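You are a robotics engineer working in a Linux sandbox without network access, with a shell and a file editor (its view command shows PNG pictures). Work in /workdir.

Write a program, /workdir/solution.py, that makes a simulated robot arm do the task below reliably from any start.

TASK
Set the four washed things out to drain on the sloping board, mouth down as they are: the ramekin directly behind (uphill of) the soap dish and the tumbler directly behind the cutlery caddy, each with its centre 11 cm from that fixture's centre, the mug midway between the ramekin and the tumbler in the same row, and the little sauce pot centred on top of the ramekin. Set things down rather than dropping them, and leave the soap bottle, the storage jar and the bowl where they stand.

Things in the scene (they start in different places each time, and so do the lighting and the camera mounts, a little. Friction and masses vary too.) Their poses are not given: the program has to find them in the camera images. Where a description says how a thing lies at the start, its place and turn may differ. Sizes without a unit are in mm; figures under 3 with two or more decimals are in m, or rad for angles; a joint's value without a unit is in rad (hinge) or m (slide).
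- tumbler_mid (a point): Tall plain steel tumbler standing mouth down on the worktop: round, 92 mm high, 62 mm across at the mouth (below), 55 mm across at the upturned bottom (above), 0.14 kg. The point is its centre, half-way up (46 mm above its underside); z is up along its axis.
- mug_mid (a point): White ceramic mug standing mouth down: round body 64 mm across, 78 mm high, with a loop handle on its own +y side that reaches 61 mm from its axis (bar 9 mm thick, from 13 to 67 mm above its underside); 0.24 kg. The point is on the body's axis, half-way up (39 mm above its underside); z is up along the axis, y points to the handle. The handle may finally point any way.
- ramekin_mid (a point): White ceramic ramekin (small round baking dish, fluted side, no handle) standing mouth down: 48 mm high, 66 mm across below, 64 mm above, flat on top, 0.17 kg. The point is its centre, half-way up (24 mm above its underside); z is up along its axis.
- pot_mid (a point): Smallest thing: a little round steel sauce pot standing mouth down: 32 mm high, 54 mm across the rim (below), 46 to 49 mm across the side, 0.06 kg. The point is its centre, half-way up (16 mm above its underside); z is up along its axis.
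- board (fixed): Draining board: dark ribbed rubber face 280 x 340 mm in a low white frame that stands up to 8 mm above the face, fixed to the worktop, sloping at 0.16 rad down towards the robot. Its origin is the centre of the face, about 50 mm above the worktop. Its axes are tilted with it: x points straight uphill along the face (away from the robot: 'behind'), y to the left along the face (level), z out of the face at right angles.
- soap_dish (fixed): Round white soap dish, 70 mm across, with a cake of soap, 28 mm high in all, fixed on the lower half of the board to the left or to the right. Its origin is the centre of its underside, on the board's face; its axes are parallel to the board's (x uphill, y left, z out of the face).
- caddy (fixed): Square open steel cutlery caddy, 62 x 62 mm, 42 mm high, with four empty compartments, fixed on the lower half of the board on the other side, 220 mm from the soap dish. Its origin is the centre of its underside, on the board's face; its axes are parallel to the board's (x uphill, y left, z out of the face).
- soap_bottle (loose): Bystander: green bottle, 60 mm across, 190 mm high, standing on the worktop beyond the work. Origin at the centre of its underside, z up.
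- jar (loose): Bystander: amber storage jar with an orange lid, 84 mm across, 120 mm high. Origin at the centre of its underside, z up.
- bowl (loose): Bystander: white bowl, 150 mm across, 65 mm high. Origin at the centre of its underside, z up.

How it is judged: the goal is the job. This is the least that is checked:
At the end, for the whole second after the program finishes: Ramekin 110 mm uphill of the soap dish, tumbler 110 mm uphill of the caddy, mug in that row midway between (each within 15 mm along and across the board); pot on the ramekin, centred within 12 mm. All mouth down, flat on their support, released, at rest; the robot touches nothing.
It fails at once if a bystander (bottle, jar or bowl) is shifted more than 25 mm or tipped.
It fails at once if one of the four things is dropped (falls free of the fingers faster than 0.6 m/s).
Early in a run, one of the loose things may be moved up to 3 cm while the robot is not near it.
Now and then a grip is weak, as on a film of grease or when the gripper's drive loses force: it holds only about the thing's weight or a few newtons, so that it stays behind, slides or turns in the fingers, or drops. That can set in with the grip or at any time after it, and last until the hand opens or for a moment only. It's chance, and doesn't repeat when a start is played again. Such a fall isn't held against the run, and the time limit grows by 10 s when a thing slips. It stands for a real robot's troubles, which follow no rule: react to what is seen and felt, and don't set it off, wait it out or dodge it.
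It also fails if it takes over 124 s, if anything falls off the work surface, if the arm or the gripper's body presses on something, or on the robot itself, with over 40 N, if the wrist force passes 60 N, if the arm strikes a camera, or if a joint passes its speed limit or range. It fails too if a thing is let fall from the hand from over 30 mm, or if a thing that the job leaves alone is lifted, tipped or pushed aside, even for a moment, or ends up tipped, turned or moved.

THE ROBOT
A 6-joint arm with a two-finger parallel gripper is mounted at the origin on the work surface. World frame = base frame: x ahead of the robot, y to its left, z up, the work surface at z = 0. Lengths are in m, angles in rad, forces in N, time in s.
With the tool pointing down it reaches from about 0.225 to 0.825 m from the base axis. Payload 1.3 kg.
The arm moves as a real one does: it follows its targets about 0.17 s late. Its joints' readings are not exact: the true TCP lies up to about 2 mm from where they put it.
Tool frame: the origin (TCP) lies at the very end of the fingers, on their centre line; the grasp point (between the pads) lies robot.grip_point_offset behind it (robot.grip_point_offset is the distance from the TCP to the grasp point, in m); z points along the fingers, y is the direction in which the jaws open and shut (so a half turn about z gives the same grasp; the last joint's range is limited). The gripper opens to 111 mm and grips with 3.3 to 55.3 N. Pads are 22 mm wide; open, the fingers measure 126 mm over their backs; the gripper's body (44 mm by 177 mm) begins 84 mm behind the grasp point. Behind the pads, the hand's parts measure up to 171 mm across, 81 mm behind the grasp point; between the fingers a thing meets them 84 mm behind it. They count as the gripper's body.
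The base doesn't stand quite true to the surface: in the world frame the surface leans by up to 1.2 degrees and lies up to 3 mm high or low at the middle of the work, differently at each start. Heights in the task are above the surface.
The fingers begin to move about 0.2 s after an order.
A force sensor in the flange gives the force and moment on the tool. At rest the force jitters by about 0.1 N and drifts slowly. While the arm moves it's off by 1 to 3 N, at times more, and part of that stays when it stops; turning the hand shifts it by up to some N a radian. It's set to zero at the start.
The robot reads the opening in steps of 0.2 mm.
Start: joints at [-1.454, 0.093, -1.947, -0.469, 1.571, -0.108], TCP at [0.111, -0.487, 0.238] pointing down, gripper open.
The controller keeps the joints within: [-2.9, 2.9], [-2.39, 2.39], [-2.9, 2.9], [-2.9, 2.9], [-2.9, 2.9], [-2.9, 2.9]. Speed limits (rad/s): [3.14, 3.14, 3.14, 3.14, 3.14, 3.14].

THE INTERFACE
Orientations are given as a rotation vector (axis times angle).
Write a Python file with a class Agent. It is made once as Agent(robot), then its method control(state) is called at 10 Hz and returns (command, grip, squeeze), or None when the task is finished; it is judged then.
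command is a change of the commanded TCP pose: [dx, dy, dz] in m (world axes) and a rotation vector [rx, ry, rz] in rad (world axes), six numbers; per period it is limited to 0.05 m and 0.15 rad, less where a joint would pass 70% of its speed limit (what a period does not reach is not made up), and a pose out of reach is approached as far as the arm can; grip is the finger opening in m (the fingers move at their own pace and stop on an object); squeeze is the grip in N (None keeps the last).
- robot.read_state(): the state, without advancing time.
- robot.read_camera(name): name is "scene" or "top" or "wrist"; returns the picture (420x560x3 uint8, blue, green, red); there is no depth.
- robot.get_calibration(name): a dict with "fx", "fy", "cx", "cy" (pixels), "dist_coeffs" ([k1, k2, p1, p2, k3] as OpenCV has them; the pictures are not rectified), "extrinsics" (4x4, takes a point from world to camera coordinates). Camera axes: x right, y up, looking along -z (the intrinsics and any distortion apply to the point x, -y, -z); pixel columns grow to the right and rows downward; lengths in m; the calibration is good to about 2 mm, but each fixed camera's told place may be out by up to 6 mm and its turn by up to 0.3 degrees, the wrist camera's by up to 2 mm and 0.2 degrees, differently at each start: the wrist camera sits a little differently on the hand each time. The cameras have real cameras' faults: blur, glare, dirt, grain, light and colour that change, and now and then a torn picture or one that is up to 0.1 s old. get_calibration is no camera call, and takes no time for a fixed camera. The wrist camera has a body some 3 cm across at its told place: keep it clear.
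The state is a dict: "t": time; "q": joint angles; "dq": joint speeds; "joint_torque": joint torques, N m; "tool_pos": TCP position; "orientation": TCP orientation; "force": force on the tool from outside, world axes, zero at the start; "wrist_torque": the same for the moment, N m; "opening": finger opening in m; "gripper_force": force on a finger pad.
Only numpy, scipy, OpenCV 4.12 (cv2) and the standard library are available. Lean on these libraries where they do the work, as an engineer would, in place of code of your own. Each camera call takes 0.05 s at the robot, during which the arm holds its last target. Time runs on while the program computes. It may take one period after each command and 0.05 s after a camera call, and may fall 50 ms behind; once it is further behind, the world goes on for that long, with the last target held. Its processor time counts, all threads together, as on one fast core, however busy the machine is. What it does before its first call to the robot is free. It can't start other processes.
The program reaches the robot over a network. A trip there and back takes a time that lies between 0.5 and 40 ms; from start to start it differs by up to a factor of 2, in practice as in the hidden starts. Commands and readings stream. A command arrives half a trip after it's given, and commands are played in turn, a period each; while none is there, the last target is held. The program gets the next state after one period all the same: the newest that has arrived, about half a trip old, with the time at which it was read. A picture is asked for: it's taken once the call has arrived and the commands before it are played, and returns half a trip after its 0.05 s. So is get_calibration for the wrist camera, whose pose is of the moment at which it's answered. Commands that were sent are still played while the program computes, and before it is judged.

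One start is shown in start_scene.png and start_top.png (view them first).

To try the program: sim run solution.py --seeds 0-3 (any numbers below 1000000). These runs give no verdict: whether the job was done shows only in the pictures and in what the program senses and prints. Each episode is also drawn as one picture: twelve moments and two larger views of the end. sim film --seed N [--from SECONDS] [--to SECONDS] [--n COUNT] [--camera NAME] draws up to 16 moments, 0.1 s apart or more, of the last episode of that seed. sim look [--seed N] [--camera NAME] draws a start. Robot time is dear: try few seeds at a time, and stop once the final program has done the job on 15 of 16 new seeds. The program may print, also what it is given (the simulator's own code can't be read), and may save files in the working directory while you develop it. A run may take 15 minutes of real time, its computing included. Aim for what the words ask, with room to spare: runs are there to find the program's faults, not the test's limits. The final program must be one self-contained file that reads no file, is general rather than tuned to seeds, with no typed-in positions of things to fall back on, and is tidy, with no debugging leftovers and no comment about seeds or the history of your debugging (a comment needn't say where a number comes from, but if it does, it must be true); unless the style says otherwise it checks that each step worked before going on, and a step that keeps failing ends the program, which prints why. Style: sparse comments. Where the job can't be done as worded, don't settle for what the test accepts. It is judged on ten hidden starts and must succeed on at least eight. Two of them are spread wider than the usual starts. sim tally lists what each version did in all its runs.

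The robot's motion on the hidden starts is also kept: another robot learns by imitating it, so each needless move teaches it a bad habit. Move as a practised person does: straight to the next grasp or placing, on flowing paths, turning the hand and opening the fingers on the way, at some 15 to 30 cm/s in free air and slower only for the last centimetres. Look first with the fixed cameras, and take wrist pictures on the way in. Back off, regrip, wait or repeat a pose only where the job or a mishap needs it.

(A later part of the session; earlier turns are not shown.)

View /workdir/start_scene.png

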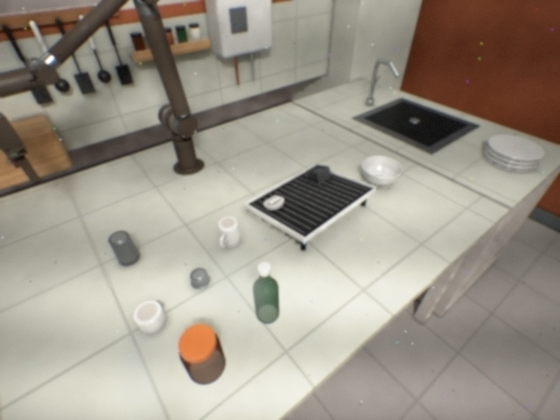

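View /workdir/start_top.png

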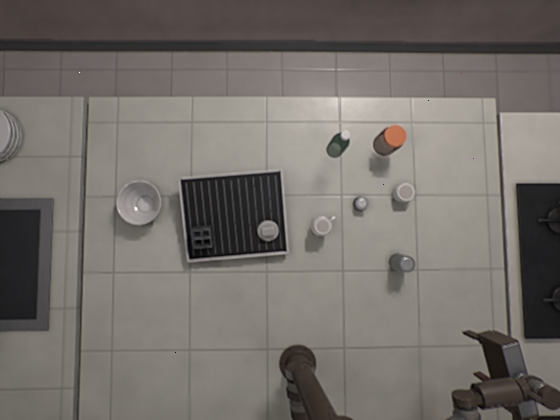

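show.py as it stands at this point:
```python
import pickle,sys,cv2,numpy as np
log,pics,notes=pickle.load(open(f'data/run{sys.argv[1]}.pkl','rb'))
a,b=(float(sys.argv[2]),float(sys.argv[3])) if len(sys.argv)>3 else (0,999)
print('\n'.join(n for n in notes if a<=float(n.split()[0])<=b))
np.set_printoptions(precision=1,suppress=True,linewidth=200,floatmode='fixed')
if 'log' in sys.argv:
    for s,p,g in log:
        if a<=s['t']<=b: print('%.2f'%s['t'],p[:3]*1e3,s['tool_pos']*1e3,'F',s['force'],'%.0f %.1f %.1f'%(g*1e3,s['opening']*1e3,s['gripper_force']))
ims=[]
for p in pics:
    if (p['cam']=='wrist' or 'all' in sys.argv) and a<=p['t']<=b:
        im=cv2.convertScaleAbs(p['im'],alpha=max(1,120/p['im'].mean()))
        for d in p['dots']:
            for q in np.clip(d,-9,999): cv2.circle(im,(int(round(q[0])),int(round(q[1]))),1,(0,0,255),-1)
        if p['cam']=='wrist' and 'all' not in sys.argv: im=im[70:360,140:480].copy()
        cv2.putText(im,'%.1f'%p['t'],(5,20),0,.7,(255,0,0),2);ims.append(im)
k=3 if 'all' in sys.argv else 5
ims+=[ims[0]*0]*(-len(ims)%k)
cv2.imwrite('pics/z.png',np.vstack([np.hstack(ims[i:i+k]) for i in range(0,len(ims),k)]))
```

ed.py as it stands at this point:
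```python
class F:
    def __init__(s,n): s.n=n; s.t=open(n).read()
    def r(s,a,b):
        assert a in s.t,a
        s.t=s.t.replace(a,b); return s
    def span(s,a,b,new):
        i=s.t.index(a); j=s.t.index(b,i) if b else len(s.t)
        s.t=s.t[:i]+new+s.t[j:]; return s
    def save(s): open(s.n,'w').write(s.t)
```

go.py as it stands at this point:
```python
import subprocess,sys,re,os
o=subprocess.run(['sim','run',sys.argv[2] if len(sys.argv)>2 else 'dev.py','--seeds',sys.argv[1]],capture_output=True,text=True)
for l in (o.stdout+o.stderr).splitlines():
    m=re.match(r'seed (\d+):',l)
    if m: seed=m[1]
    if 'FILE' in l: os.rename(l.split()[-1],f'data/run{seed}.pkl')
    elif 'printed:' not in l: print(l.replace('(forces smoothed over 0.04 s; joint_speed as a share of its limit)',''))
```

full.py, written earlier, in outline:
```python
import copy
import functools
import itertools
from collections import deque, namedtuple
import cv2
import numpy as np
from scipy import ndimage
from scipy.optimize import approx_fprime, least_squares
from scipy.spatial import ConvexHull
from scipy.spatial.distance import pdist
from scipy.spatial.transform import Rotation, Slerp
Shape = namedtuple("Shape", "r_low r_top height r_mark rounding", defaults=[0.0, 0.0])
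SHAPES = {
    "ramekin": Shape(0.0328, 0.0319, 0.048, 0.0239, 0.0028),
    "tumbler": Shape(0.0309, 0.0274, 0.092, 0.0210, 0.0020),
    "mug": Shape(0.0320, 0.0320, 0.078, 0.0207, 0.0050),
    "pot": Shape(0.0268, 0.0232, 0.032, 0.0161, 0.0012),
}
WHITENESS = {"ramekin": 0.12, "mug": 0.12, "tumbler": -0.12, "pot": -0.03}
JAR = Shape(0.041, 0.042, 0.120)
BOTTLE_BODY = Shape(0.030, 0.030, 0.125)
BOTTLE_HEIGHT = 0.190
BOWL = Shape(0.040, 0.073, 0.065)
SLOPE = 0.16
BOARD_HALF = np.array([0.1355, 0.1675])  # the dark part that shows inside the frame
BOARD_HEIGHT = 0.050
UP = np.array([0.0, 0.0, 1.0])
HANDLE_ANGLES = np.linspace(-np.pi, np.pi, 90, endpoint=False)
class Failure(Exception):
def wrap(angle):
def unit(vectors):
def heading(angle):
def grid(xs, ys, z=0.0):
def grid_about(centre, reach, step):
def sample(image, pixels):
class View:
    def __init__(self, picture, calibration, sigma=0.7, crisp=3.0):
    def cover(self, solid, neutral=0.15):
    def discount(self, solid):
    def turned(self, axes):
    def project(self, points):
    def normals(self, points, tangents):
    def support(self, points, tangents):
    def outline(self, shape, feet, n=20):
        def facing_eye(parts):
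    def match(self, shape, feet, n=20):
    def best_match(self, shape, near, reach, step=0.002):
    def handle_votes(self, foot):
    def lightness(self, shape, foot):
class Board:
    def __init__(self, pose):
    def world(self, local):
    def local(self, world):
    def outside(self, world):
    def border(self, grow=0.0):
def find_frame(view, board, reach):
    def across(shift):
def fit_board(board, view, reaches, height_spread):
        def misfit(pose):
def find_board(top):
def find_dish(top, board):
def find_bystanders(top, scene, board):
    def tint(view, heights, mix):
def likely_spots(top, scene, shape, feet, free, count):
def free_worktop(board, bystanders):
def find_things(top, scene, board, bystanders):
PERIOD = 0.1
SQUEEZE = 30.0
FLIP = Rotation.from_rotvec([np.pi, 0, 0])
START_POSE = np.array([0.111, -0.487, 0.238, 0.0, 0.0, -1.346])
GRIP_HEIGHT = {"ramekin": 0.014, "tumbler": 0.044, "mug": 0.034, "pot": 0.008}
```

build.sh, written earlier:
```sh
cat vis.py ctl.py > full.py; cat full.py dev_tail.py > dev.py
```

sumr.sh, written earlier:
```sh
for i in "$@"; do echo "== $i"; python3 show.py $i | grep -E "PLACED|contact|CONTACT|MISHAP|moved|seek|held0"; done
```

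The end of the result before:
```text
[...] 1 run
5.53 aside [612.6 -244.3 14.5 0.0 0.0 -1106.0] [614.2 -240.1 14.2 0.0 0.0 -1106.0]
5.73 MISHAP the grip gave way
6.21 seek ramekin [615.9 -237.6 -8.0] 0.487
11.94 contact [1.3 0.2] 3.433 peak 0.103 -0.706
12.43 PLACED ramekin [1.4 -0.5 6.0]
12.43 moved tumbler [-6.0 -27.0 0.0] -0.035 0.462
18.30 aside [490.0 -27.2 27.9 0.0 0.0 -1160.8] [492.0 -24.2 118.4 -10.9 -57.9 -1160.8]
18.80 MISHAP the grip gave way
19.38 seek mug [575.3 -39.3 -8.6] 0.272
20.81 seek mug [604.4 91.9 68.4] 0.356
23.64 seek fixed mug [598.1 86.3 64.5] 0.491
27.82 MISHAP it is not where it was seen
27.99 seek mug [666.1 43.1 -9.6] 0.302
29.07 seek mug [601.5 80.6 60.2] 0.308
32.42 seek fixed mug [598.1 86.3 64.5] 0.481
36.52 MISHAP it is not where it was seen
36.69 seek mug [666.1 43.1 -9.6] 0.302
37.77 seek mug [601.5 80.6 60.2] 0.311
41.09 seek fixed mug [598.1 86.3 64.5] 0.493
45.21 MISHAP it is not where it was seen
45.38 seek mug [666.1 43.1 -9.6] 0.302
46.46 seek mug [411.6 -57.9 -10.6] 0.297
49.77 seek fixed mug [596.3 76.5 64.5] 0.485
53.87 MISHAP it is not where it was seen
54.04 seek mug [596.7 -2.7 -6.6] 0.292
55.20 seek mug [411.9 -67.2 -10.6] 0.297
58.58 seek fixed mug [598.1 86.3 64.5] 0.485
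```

```bash
cd /workdir; python3 show.py 15 19 27.4 all >/dev/null
```

View /workdir/pics/z.png

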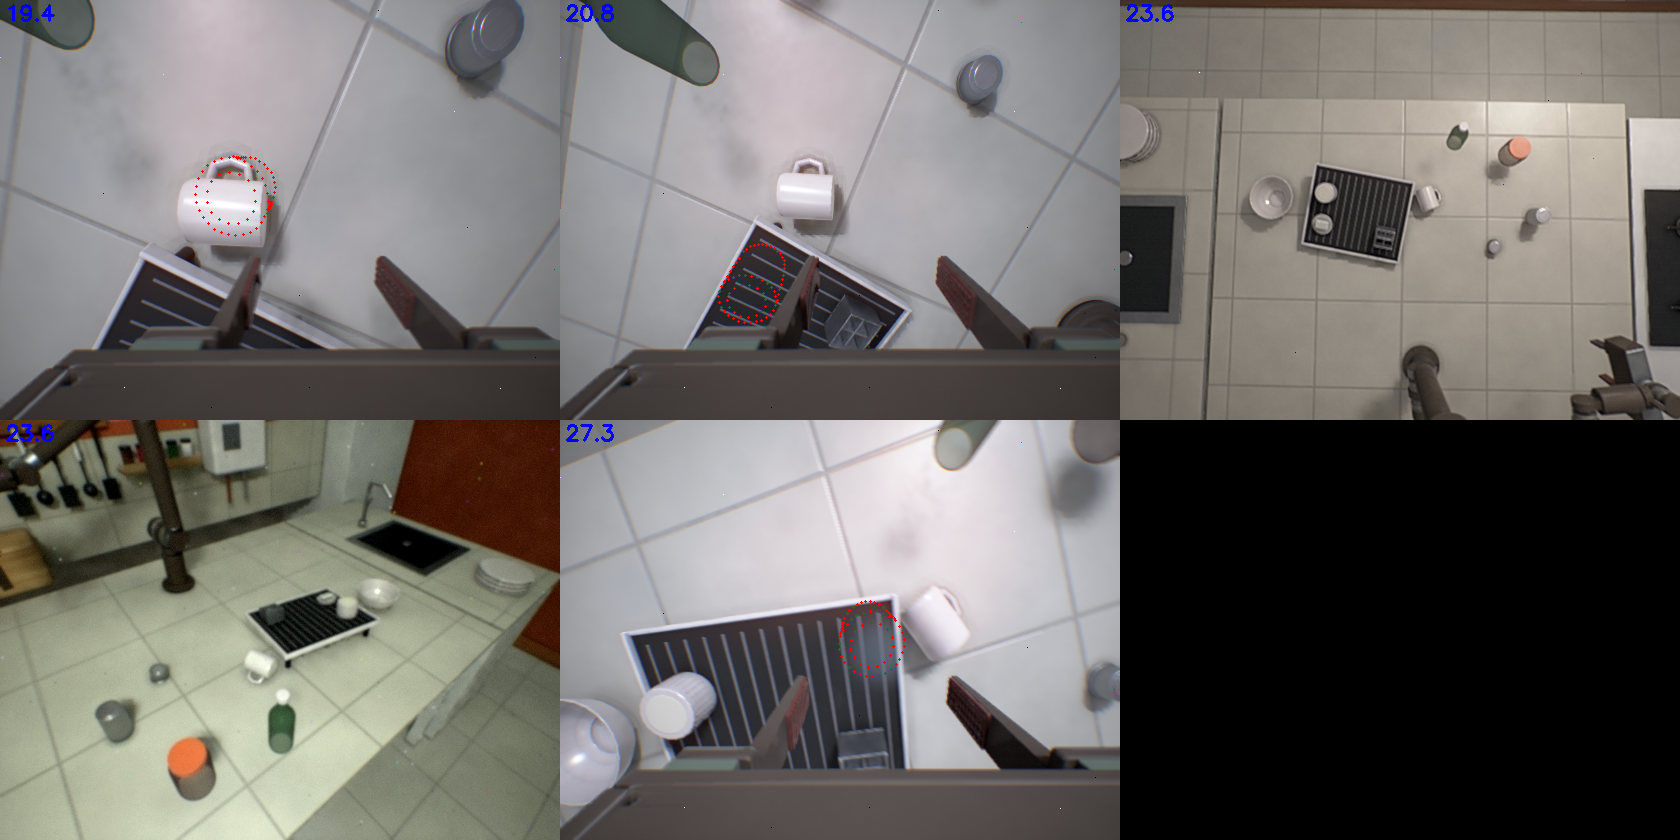

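```bash
cd /workdir; python3 - <<'E'
from ed import F
c=F('ctl.py')
c.r('''            local, feet = view.turned(axes), feet[free] @ axes
            for near in feet[np.argsort(local.match(thing.shape, feet))[-3:]]:
''','''            local, feet = view.turned(axes), feet[free]
            scores = local.match(thing.shape, feet @ axes) - self.shows_board(view, thing, feet, axes)
            for near in feet[np.argsort(scores)[-3:]] @ axes:
''')
c.r("free &= np.linalg.norm(feet, axis=-1) < 0.84\n","free &= (np.linalg.norm(feet, axis=-1) < 0.84) & (np.linalg.norm(feet - thing.foot, axis=-1) > 0.03)\n            free &= ~self.shows_board(top, thing, feet, axes)\n            if not free.any():\n                continue\n")
c.r("    def seek_by_wrist",'''    def shows_board(self, view, thing, feet, axes):
        """For which feet the place of the thing's top is as dark as the bare board."""
        face = sample(view.grey, view.project(self.board.world(grid_about(np.zeros(3), 0.12, 0.01))))
        dark = np.percentile(face[face > 2], 30) if np.any(face > 2) else 0
        top = (thing.shape.height * UP + 0.015 * heading(np.arange(9) * 0.7)) @ axes.T
        return np.median(sample(view.grey, view.project(feet[..., None, :] + top)), -1) < dark + 0.3

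    def seek_by_wrist''')
c.save()
E
sh build.sh; python3 go.py 16-27 | grep -vE "drawn|All four"; sh sumr.sh $(seq 16 27) | grep -E "==|MISHAP|seek|NO CON"; python3 judge.py $(seq 16 27)
```

View /workdir/pics/j.png

```text
seed 16: ran (37.27 s, 0.78 s of it while the program computed)
  peaks : {'wrist_N': 22.56, 'joint_speed': 0.36}
    New plan for the mug: it needs another grasp.
seed 17: ran (42.98 s, 0.53 s of it while the program computed)
  peaks : {'wrist_N': 34.73, 'joint_speed': 0.47}
    Trouble with the tumbler: the grip gave way.
seed 18: ran (39.88 s, 0.55 s of it while the program computed)
  peaks : {'wrist_N': 11.75, 'joint_speed': 0.34}
seed 19: ran (47.62 s, 0.63 s of it while the program computed)
  peaks : {'wrist_N': 17.32, 'joint_speed': 0.39}
seed 20: ran (47.46 s, 0.73 s of it while the program computed)
  peaks : {'wrist_N': 13.47, 'joint_speed': 0.46}
seed 21: ran (38.92 s, 0.78 s of it while the program computed)
  peaks : {'wrist_N': 12.85, 'joint_speed': 0.22}
seed 22: ran (38.86 s, 0.44 s of it while the program computed)
  peaks : {'wrist_N': 22.77, 'joint_speed': 0.24}
seed 23: ran (40.77 s, 0.67 s of it while the program computed)
  peaks : {'wrist_N': 14.99, 'joint_speed': 0.36}
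seed 24: ran (35.68 s, 0.59 s of it while the program computed)
  peaks : {'wrist_N': 23.44, 'joint_speed': 0.46}
seed 25: ran (35.48 s, 0.64 s of it while the program computed)
  peaks : {'wrist_N': 18.82, 'joint_speed': 0.49}
seed 26: ran (41.99 s, 0.64 s of it while the program computed)
  peaks : {'wrist_N': 16.92, 'joint_speed': 0.41}
seed 27: ran (40.49 s, 0.73 s of it while the program computed)
  peaks : {'wrist_N': 14.62, 'joint_speed': 0.49}
12 run
== 16
== 17
33.73 MISHAP the grip gave way
34.22 seek tumbler [497.6 -412.2 -7.4] 0.687
== 18
== 19
== 20
== 21
== 22
== 23
== 24
== 25
== 26
== 27
16  | ram T( -  -) W(-1 -4) | mug T( 4  1) W( 0 -0) | tum T( 0 -3) W( -  -) | pot T( -  -) W(-4 -6) weak 
17  | ram T(-4  5) W(-5  6) | mug T(-2  2) W(-3  0) | tum T( -  -) W(-3  1) | pot T(-9  3) W( -  -) weak [33.0, 33.1]
18  | ram T( 6  6) W( 3  3) | mug T(-1  7) W(-1  6) | tum T(-7 20) W(-3  1) | pot T(-2  5) W( 0  6) weak 
19  | ram T(-2  5) W(-1  5) | mug T( -  -) W(-1  6) | tum T(-4  4) W(-3  4) | pot T(-8  5) W( -  -) weak 
20  | ram T( 2  1) W( 1  2) | mug T( 6  1) W( 4  3) | tum T( -  -) W( 3  3) | pot T( 0  9) W(-5  7) weak 
21  | ram T( 6  5) W( 5  2) | mug T( 3  1) W( 2  1) | tum T( 5 -5) W( 1  3) | pot T( 9  6) W( -  -) weak 
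22  | ram T( 4  5) W( 1 -0) | mug T( 4  3) W( 2  3) | tum T( -  -) W( 1  1) | pot T(-1  7) W( 1 -1) weak 
23  | ram T( 4 -2) W(-0 -0) | mug T(-3  1) W(-3  0) | tum T( 0  0) W( -  -) | pot T( 3 -10) W(-1  1) weak 
24  | ram T( -  -) W( 1  3) | mug T( 3  1) W(-3  7) | tum T(-4  2) W( -  -) | pot T( -  -) W(-5  8) weak 
25  | ram T( -  -) W( 1 -4) | mug T( 1 -2) W( 0 -0) | tum T( 3  0) W( -  -) | pot T( -  -) W(-5 -3) weak 
26  | ram T(-1  1) W(-0  1) | mug T( 1  3) W( 0  5) | tum T( -  -) W(-0  4) | pot T(-1  3) W( 1  4) weak 
27  | ram T( -  -) W( 0 -1) | mug T(-1  0) W(-0 -0) | tum T( 2  1) W( -  -) | pot T( -  -) W( 3 -2) weak
```

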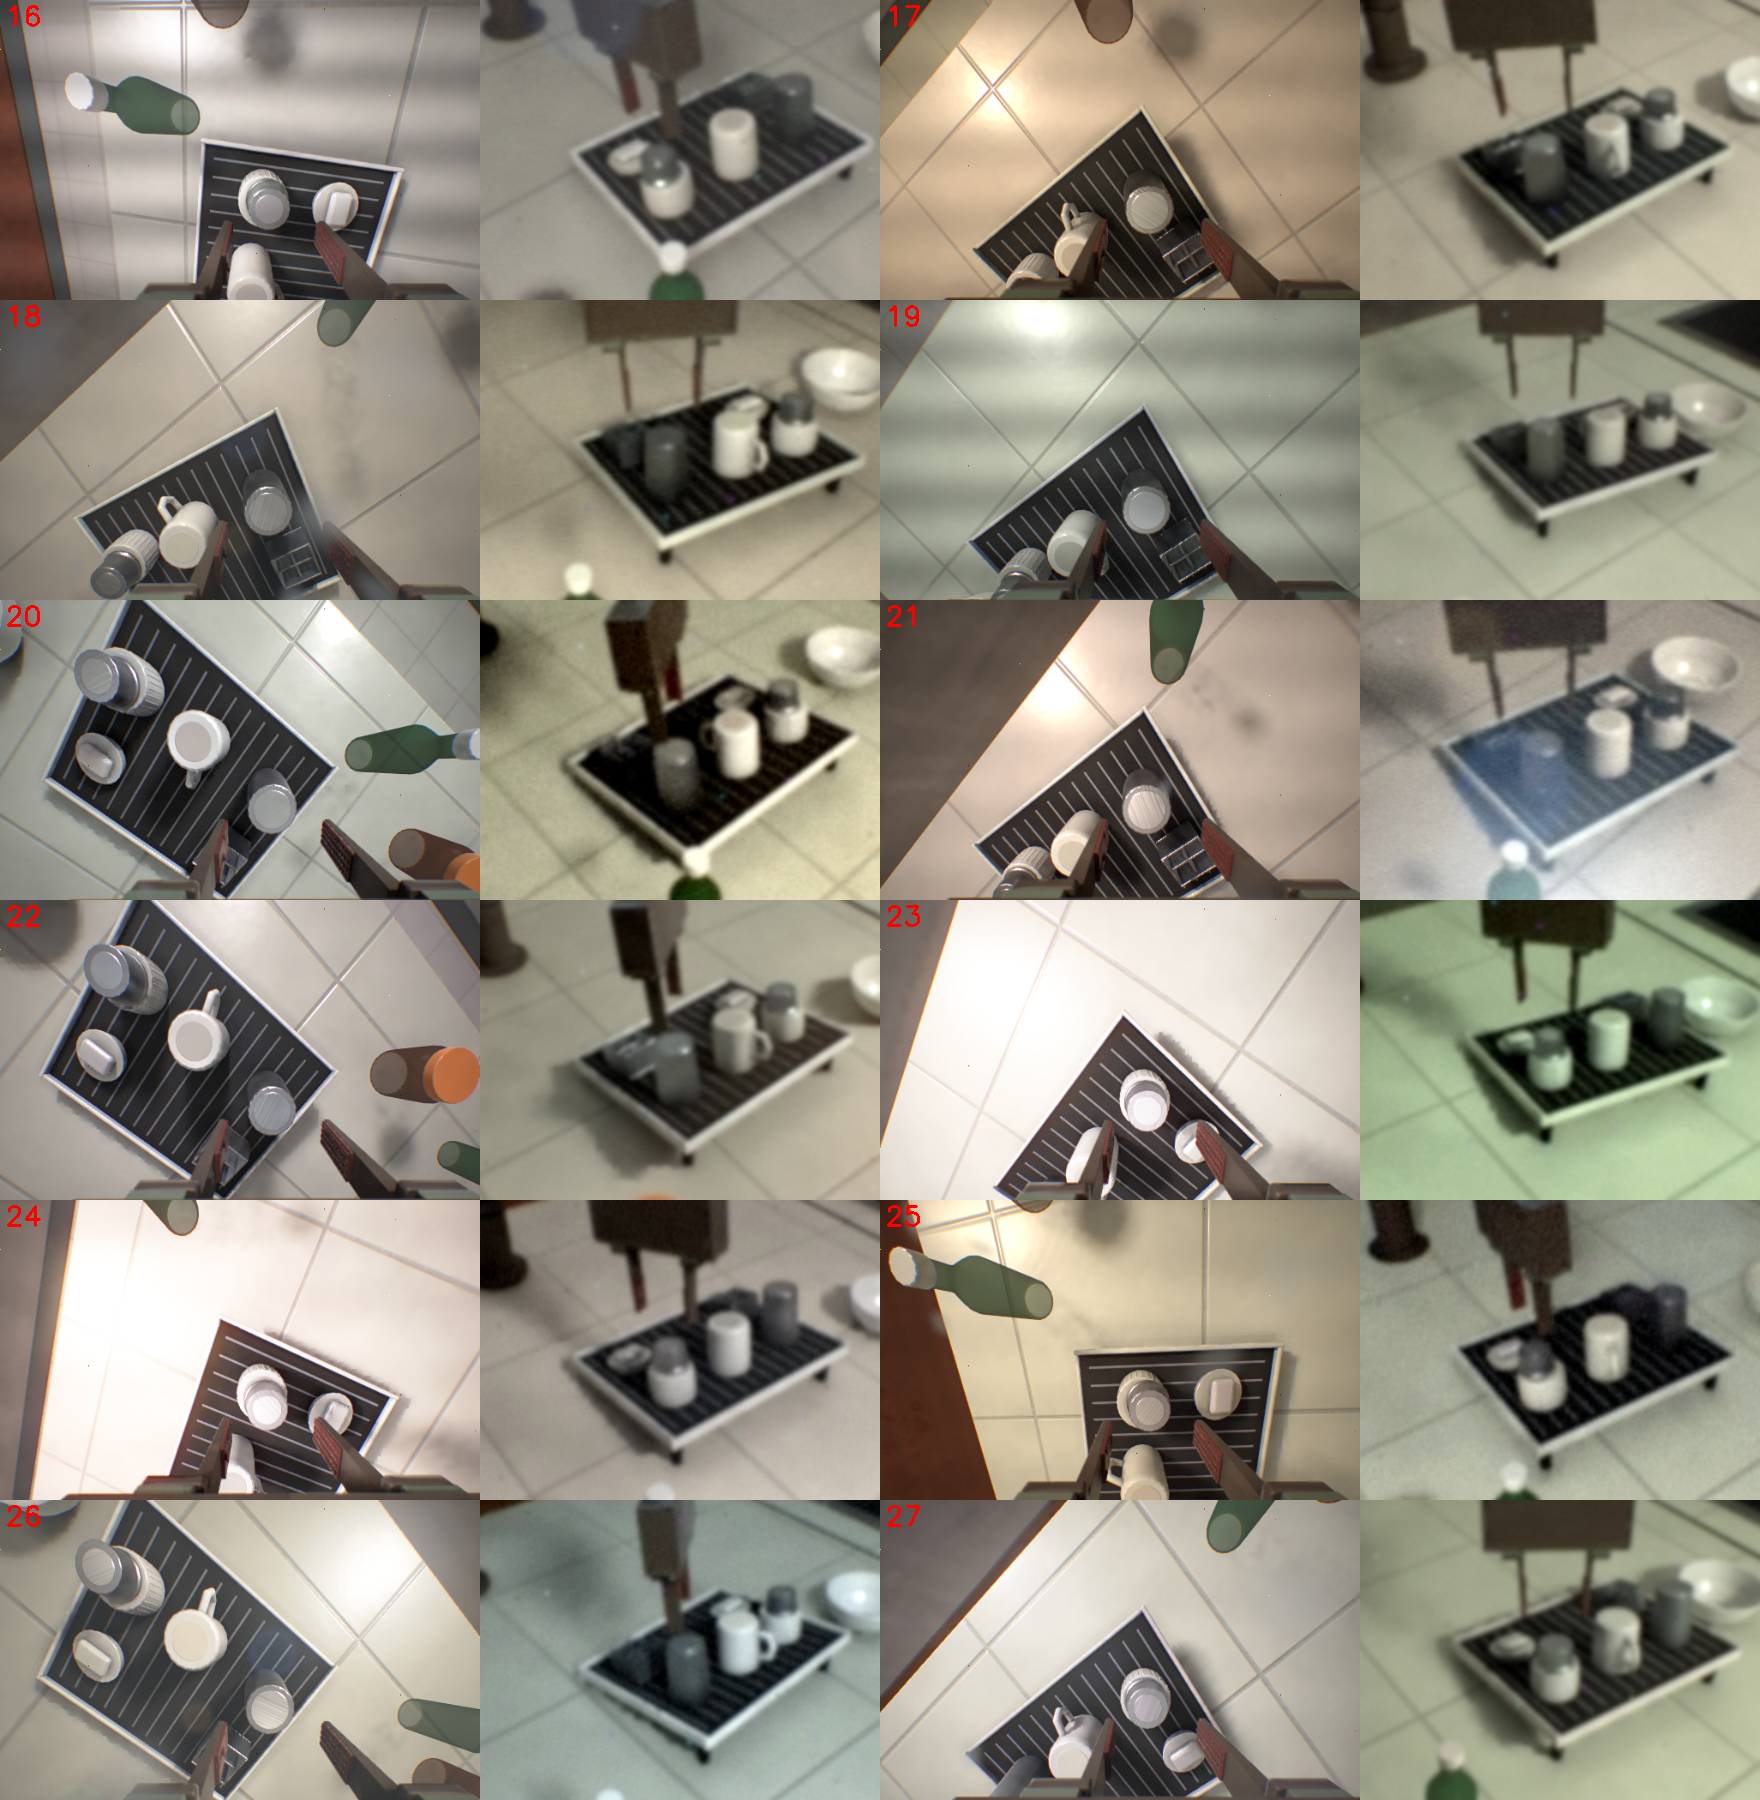

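```bash
cd /workdir; cat > a5.py <<'E'
import pickle,sys
from full import *
np.set_printoptions(precision=0,suppress=True,linewidth=220)
for i in sys.argv[1:]:
    log,pics,notes=pickle.load(open(f'data/run{i}.pkl','rb'))
    V=lambda p:View(p['im'],p['cal'],crisp=2.2)
    t0=V(pics[0]);b=find_board(t0);by=find_bystanders(t0,V(pics[1]),b);t1=V(pics[-2])
    mv=[np.linalg.norm(t1.best_match(s,f,.03)[0]-t0.best_match(s,f,.008)[0])*1e3 for s,f in by.values()]
    ob=Obstacles(b,[Thing(n,*v).columns()[0] for n,v in by.items()]);a=Agent(None);g=[]
    for s,p,_ in log:
        a.states.append(s);g.append(np.maximum(*ob.gaps(a.measured_pose()[None],hand_discs(s['opening']))).min(1)[0])
    sc=[(float(n.split()[-1]),n.split()[2]) for n in notes if 'sight' in n]
    hs=[float(n.split()[-2])-float(n.split()[-1]) for n in notes if ' held ' in n]
    rv=[float(n.split()[-1])-float(m.split()[-1]) for m,n in zip(notes,notes[1:]) if 'rival' in n]
    print(i,'margin',notes[0].split()[-1],'moved',np.array(mv),'gap',np.min(g,0)*1e3,'minsight',min(sc),len(sc),'heldgap %.2f rival %.2f'%(max(hs),max(rv)),'contact',[n.split()[3][:-1] for n in notes if 'contact' in n],'held',[n.split()[4][:-1] for n in notes if 'held0' in n])
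E
python3 a5.py $(seq 16 27); python3 show.py 17 32.5 34.4 log;  python3 show.py 17 | grep -E "contact|first"; python3 show.py 16 10.5 16 log
```

View /workdir/pics/z.png

```text
16 margin 0.633 moved [0. 0. 0.] gap [ 42.  36. 181.   4.] minsight (0.274, 'mug') 19 heldgap 0.00 rival -0.21 contact ['-1.3', '3.7', '-1.4', '0.8'] held ['-41.5', '-12.6', '-36.7', '-8.6']
17 margin 0.687 moved [0. 0. 0.] gap [ 41.  17. 104.  10.] minsight (0.419, 'mug') 20 heldgap 0.00 rival -0.23 contact ['3.9', '-0.9', '1.7', '-3.5'] held ['-17.7', '-38.6', '-9.6', '-47.6', '-46.0']
18 margin 0.466 moved [0. 0. 0.] gap [ 39.  19. 104.   9.] minsight (0.232, 'mug') 17 heldgap 0.01 rival -0.12 contact ['5.6', '-5.4', '1.5', '-0.6'] held ['-14.5', '-37.6', '-8.6', '-43.6']
19 margin 0.620 moved [0. 0. 0.] gap [28. 55. 57.  9.] minsight (0.249, 'mug') 23 heldgap 0.00 rival -0.20 contact ['3.0', '-4.0', '0.0', '0.3', '-1.9'] held ['-19.6', '-39.6', '-8.6', '-8.8', '-45.6']
20 margin 0.713 moved [2. 6. 0.] gap [30. 56. 99. -1.] minsight (0.396, 'mug') 22 heldgap 0.00 rival -0.23 contact ['1.5', '-2.1', '-0.6', '-0.0', '-1.4'] held ['-9.6', '-10.6', '-9.5', '-36.6', '-47.6']
21 margin 0.638 moved [0. 0. 0.] gap [59.  1. 85. -7.] minsight (0.376, 'ramekin') 17 heldgap 0.00 rival -0.19 contact ['-6.7', '-5.3', '-4.8', '-1.5'] held ['-11.6', '-7.5', '-40.7', '-44.6']
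22 margin 0.724 moved [0. 0. 0.] gap [29. 96. 97.  0.] minsight (0.269, 'mug') 17 heldgap 0.01 rival -0.21 contact ['-2.3', '-3.3', '-1.0', '0.8'] held ['-13.6', '-13.6', '-36.5', '-44.6']
23 margin 0.210 moved [0. 6. 0.] gap [57. 19. 50.  5.] minsight (0.463, 'mug') 17 heldgap 0.00 rival -0.18 contact ['-1.5', '-0.5', '1.1', '0.2'] held ['-39.6', '-33.6', '-12.5', '-8.6']
24 margin 0.554 moved [0. 0. 0.] gap [111.  19. 121.   1.] minsight (0.423, 'pot') 17 heldgap 0.00 rival -0.13 contact ['5.6', '0.7', '-1.3', '-0.8'] held ['-53.5', '-37.7', '-14.7', '-9.6']
25 margin 0.549 moved [0. 0. 0.] gap [ 28.  53. 126.  -1.] minsight (0.309, 'mug') 17 heldgap 0.01 rival -0.04 contact ['-7.1', '-2.7', '-0.4', '-2.5'] held ['-46.6', '-36.7', '-11.5', '-8.6']
26 margin 0.796 moved [0. 0. 0.] gap [53. 35. 71.  1.] minsight (0.315, 'mug') 17 heldgap 0.00 rival -0.22 contact ['-2.3', '-2.3', '-4.2', '-7.4'] held ['-16.6', '-7.6', '-36.6', '-48.6']
27 margin 0.547 moved [0. 0. 0.] gap [28.  2. 70.  5.] minsight (0.299, 'mug') 17 heldgap 0.01 rival -0.11 contact ['3.0', '0.1', '2.8', '0.6'] held ['-52.6', '-36.6', '-11.6', '-9.6']
32.52 closed 0.057 29.971 [0.2 -0.8 0.6] -0.706
32.62 sight tumbler [493.4 -408.5 -9.4] d [-0.9 2.0 -3.0] 0.476
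32.62 held0 [-2.7 1.0 -47.6]
33.02 aside [496.0 -412.6 41.2 0.0 0.0 -706.0] [494.6 -410.2 52.3 -0.0 -0.0 -706.0]
33.73 MISHAP the grip gave way
34.22 seek tumbler [497.6 -412.2 -7.4] 0.687
34.38 sight tumbler [497.8 -412.6 -6.7] d [0.3 -0.3 1.0] 0.695
32.52 [ 494.6 -410.2   37.9] [ 494.8 -411.0   38.2] F [-0.9 -0.7  0.6] 44 57.3 30.0
32.73 [ 494.6 -410.2   39.3] [ 494.8 -410.9   38.2] F [-1.1 -0.5  0.7] 44 57.3 30.0
32.83 [ 494.6 -410.2   43.7] [ 494.8 -410.9   38.2] F [-0.9 -0.5  0.7] 44 57.3 30.0
32.92 [ 494.6 -410.2   52.3] [ 494.9 -410.9   38.3] F [-1.0 -0.7  0.5] 44 57.3 16.8
33.02 [ 494.9 -410.6   51.8] [ 494.8 -410.8   38.3] F [ 0.1 -1.4  1.5] 44 57.5 6.6
33.12 [ 495.3 -411.3   50.3] [ 492.5 -408.5   38.5] F [-1.1  0.2 -1.5] 44 57.5 6.5
33.23 [ 495.7 -412.1   47.6] [ 492.7 -408.7   44.1] F [ 0.0 -0.6 -0.5] 44 56.9 30.1
33.33 [ 495.9 -412.5   44.5] [ 493.1 -408.1   45.6] F [-0.9 -0.7 -0.8] 44 56.9 29.9
33.42 [ 496.0 -412.6   42.3] [ 494.4 -409.5   47.1] F [-0.7 -0.5 -1.4] 44 56.9 29.9
33.52 [ 496.0 -412.6   41.4] [ 495.4 -410.8   48.3] F [-1.1 -0.4 -2.0] 44 56.9 29.9
33.62 [ 496.0 -412.6   41.2] [ 496.9 -412.7   49.6] F [-1.0  0.6 -0.8] 44 56.9 30.0
33.73 [ 496.0 -412.6   46.1] [ 496.8 -413.1   47.1] F [-1.4  0.2 -1.1] 82 56.9 29.9
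33.83 [ 496.0 -412.6   46.1] [ 496.8 -413.2   44.8] F [-0.8 -0.7 -1.1] 82 56.9 29.9
33.92 [ 496.0 -412.6   46.1] [ 496.7 -413.2   44.5] F [ 0.1 -0.4 -1.0] 82 56.9 29.9
34.02 [ 496.0 -412.6   46.1] [ 497.0 -413.5   45.1] F [-0.6 -0.3  0.4] 82 61.1 0.0
34.12 [ 496.3 -412.8   45.3] [ 496.7 -413.3   44.8] F [-0.4  0.2 -0.6] 98 75.4 0.0
0.88 first [499.0 111.1 50.0 -54.9] [-61.0 109.5 0.0] ramekin[660.0 -228.0 0.0] tumbler[488.0 -400.0 0.0] mug[396.0 -222.0 0.0] pot[320.0 -372.0 0.0] [111.0 -487.0 238.0 0.0 0.0 -1346.0] margin 0.687
9.15 contact [0.6 3.9] 18.592 peak 0.106 -0.146
17.51 contact [2.9 -0.9] 6.477 peak 0.112 -0.546
27.16 contact [3.2 1.7] 7.782 peak 0.167 -0.946
39.55 contact [1.4 -3.5] 6.107 peak 0.099 -0.706
11.96 sight ramekin [588.3 -244.6 4.6] d [-0.7 1.4 2.0] 0.519
11.96 rival 0.305
12.43 sight ramekin [588.2 -244.7 5.6] d [-0.1 -0.1 3.0] 0.571
13.51 closed 0.064 29.989 [0.3 -0.9 0.6] -0.386
13.58 sight ramekin [588.3 -243.6 4.6] d [0.3 1.7 2.0] 0.361
13.58 held0 [-1.0 1.7 -12.6]
14.27 held ramekin [0.0 1.7 -10.6] 0.359 0.359
15.35 held ramekin [0.0 1.7 -10.6] 0.390 0.390
15.35 board [590.2 55.5 50.7 -64.7] [3.5 5.0 -5.5 -2.5] 0.375 1.875 [1.5 1.8 2.3 5.2]
15.73 held ramekin [0.0 1.7 -10.6] 0.372 0.372
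15.73 board [590.8 55.8 49.5 -65.0] [1.9 0.1 -3.3 -0.8] 0.365 0.984 [1.3 1.5 1.8 4.8]
10.58 [613.0  13.6 172.1] [623.5  93.9 185.3] F [2.8 2.2 1.5] 105 104.6 0.0
10.68 [610.6 -12.5 166.0] [621.5  67.2 183.6] F [3.7 1.5 0.4] 105 105.0 0.0
10.78 [608.2 -38.6 159.4] [619.4  40.2 180.2] F [2.0 2.7 0.8] 105 105.0 0.0
10.88 [605.8 -64.6 152.6] [616.9  13.2 176.0] F [2.6 1.2 1.0] 105 105.0 0.0
10.98 [603.4 -90.6 145.9] [614.8 -14.0 173.5] F [2.1 2.1 0.9] 105 105.0 0.0
11.08 [ 601.0 -116.7  139.1] [612.5 -42.1 169.0] F [ 1.9  0.3 -0.1] 105 105.0 0.0
11.18 [ 598.6 -142.7  132.4] [609.4 -70.2 162.2] F [1.9 2.0 0.4] 105 105.0 0.0
11.28 [ 596.1 -168.7  125.7] [605.0 -96.8 153.4] F [ 3.0  1.8 -0.3] 105 105.0 0.0
11.38 [ 593.8 -194.3  118.8] [ 600.9 -123.4  145.0] F [ 2.7  3.0 -0.6] 105 105.0 0.0
11.48 [ 591.6 -217.4  111.5] [ 598.5 -149.4  138.5] F [ 3.2  1.7 -0.4] 105 105.0 0.0
11.58 [ 590.1 -234.3  102.9] [ 596.2 -175.0  131.7] F [ 2.9  1.9 -0.8] 105 105.0 0.0
11.68 [ 589.3 -242.9   92.6] [ 593.8 -199.7  124.8] F [ 2.3  1.6 -0.7] 105 105.0 0.0
11.78 [ 589.0 -245.6   81.2] [ 591.7 -221.1  117.2] F [ 2.9  1.2 -0.4] 105 105.0 0.0
11.88 [ 588.5 -245.0   69.3] [ 589.8 -235.4  106.8] F [3.4 2.6 1.1] 105 105.0 0.0
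12.06 [ 588.4 -244.7   57.3] [ 588.7 -244.6   86.9] F [1.5 2.0 0.4] 105 105.0 0.0
12.16 [ 588.3 -244.7   45.8] [ 591.5 -246.4   81.2] F [2.5 1.8 1.0] 105 105.0 0.0
12.26 [ 588.3 -244.6   35.3] [ 592.3 -246.8   71.0] F [3.3 2.1 1.3] 105 105.0 0.0
12.36 [ 588.2 -244.7   26.9] [ 590.9 -245.9   57.7] F [2.5 1.1 1.1] 105 105.0 0.0
12.53 [ 588.2 -244.7   21.1] [ 589.0 -244.8   39.4] F [ 2.1  1.3 -0.1] 105 105.0 0.0
12.63 [ 588.2 -244.7   18.0] [ 589.9 -245.2   34.3] F [1.5 0.9 0.4] 105 105.0 0.0
12.73 [ 588.2 -244.7   16.9] [ 588.9 -245.2   27.0] F [3.0 0.4 0.2] 105 105.0 0.0
12.83 [ 588.2 -244.7   16.6] [ 588.7 -245.3   22.0] F [2.8 1.5 0.4] 105 105.0 0.0
12.93 [ 588.2 -244.7   16.6] [ 588.6 -245.3   19.1] F [3.1 2.2 0.6] 51 105.0 0.0
13.03 [ 588.2 -244.7   16.6] [ 588.7 -245.3   17.9] F [2.9 1.3 0.2] 51 105.0 0.0
13.21 [ 588.2 -244.7   16.6] [ 588.8 -245.3   17.4] F [2.8 1.5 0.3] 51 101.5 0.0
13.31 [ 588.2 -244.7   16.6] [ 588.7 -245.3   17.3] F [2.9 1.3 0.5] 51 87.9 0.0
13.41 [ 588.2 -244.7   16.6] [ 588.7 -245.3   17.3] F [3.3 1.4 0.7] 51 72.0 0.0
13.51 [ 588.2 -244.7   16.9] [ 588.5 -245.6   17.2] F [2.6 0.9 0.9] 51 64.4 30.0
13.68 [ 588.2 -244.7   18.3] [ 588.6 -245.5   17.2] F [3.0 1.0 1.1] 51 64.4 30.0
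13.78 [ 588.2 -244.7   22.7] [ 588.6 -245.5   17.2] F [2.6 1.0 0.7] 51 64.4 30.0
13.88 [ 588.2 -244.7   31.3] [ 588.6 -245.5   17.2] F [2.6 1.3 0.4] 51 64.4 30.0
13.98 [ 588.3 -244.2   42.8] [ 588.3 -245.4   17.2] F [3.5 0.9 1.7] 51 64.4 30.0
14.08 [ 588.8 -241.3   55.5] [ 585.3 -243.3   18.1] F [ 2.9  1.8 -3.7] 51 64.4 29.9
14.18 [ 590.3 -232.9   68.2] [ 584.8 -243.1   27.2] F [ 3.1  1.4 -3.1] 51 64.4 30.0
14.37 [ 592.9 -217.7   80.3] [ 586.8 -243.4   49.7] F [ 3.5  1.7 -1.9] 51 64.4 30.0
14.47 [ 596.4 -197.6   91.1] [ 587.3 -239.9   57.9] F [ 1.5  0.9 -3.5] 51 64.4 29.9
14.57 [ 600.4 -175.1   99.4] [ 593.0 -231.3   72.5] F [ 2.4 -0.4 -2.2] 51 64.4 30.0
14.67 [ 604.5 -151.4  104.7] [ 597.1 -215.3   85.7] F [ 2.4  0.5 -1.2] 51 64.4 30.0
14.77 [ 608.7 -127.2  108.3] [ 598.6 -193.4   93.1] F [ 3.0  0.6 -2.8] 51 64.4 30.0
14.87 [ 612.9 -103.4  111.0] [ 602.7 -170.8  100.7] F [ 2.6  1.2 -0.9] 51 64.4 30.0
14.97 [616.7 -82.6 112.3] [ 606.9 -147.0  106.1] F [ 3.4 -0.1 -1.7] 51 64.4 30.0
15.07 [619.8 -68.3 110.7] [ 610.9 -123.0  109.7] F [ 2.1  1.0 -0.4] 51 64.4 30.0
15.17 [621.9 -61.6 105.8] [ 614.9 -100.0  112.1] F [ 1.8  1.4 -0.7] 51 64.4 30.0
15.27 [623.7 -59.3  97.8] [618.6 -78.5 112.9] F [ 2.9  1.8 -1.7] 51 64.4 30.0
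15.45 [625.1 -59.0  89.9] [623.4 -61.1 113.9] F [ 2.5  1.4 -1.1] 51 64.4 30.0
15.55 [626.2 -59.0  82.5] [623.8 -63.1 107.9] F [ 3.3  1.1 -0.4] 51 64.4 30.0
15.65 [627.6 -58.9  75.8] [624.1 -65.5  99.0] F [2.9 1.4 0.9] 51 64.4 30.0
15.83 [628.3 -58.9  71.7] [625.5 -62.1  85.2] F [ 2.2  2.3 -2.0] 51 64.4 30.0
15.93 [628.7 -58.9  69.2] [627.1 -61.2  81.4] F [ 3.0  0.7 -0.7] 51 64.4 30.0
```

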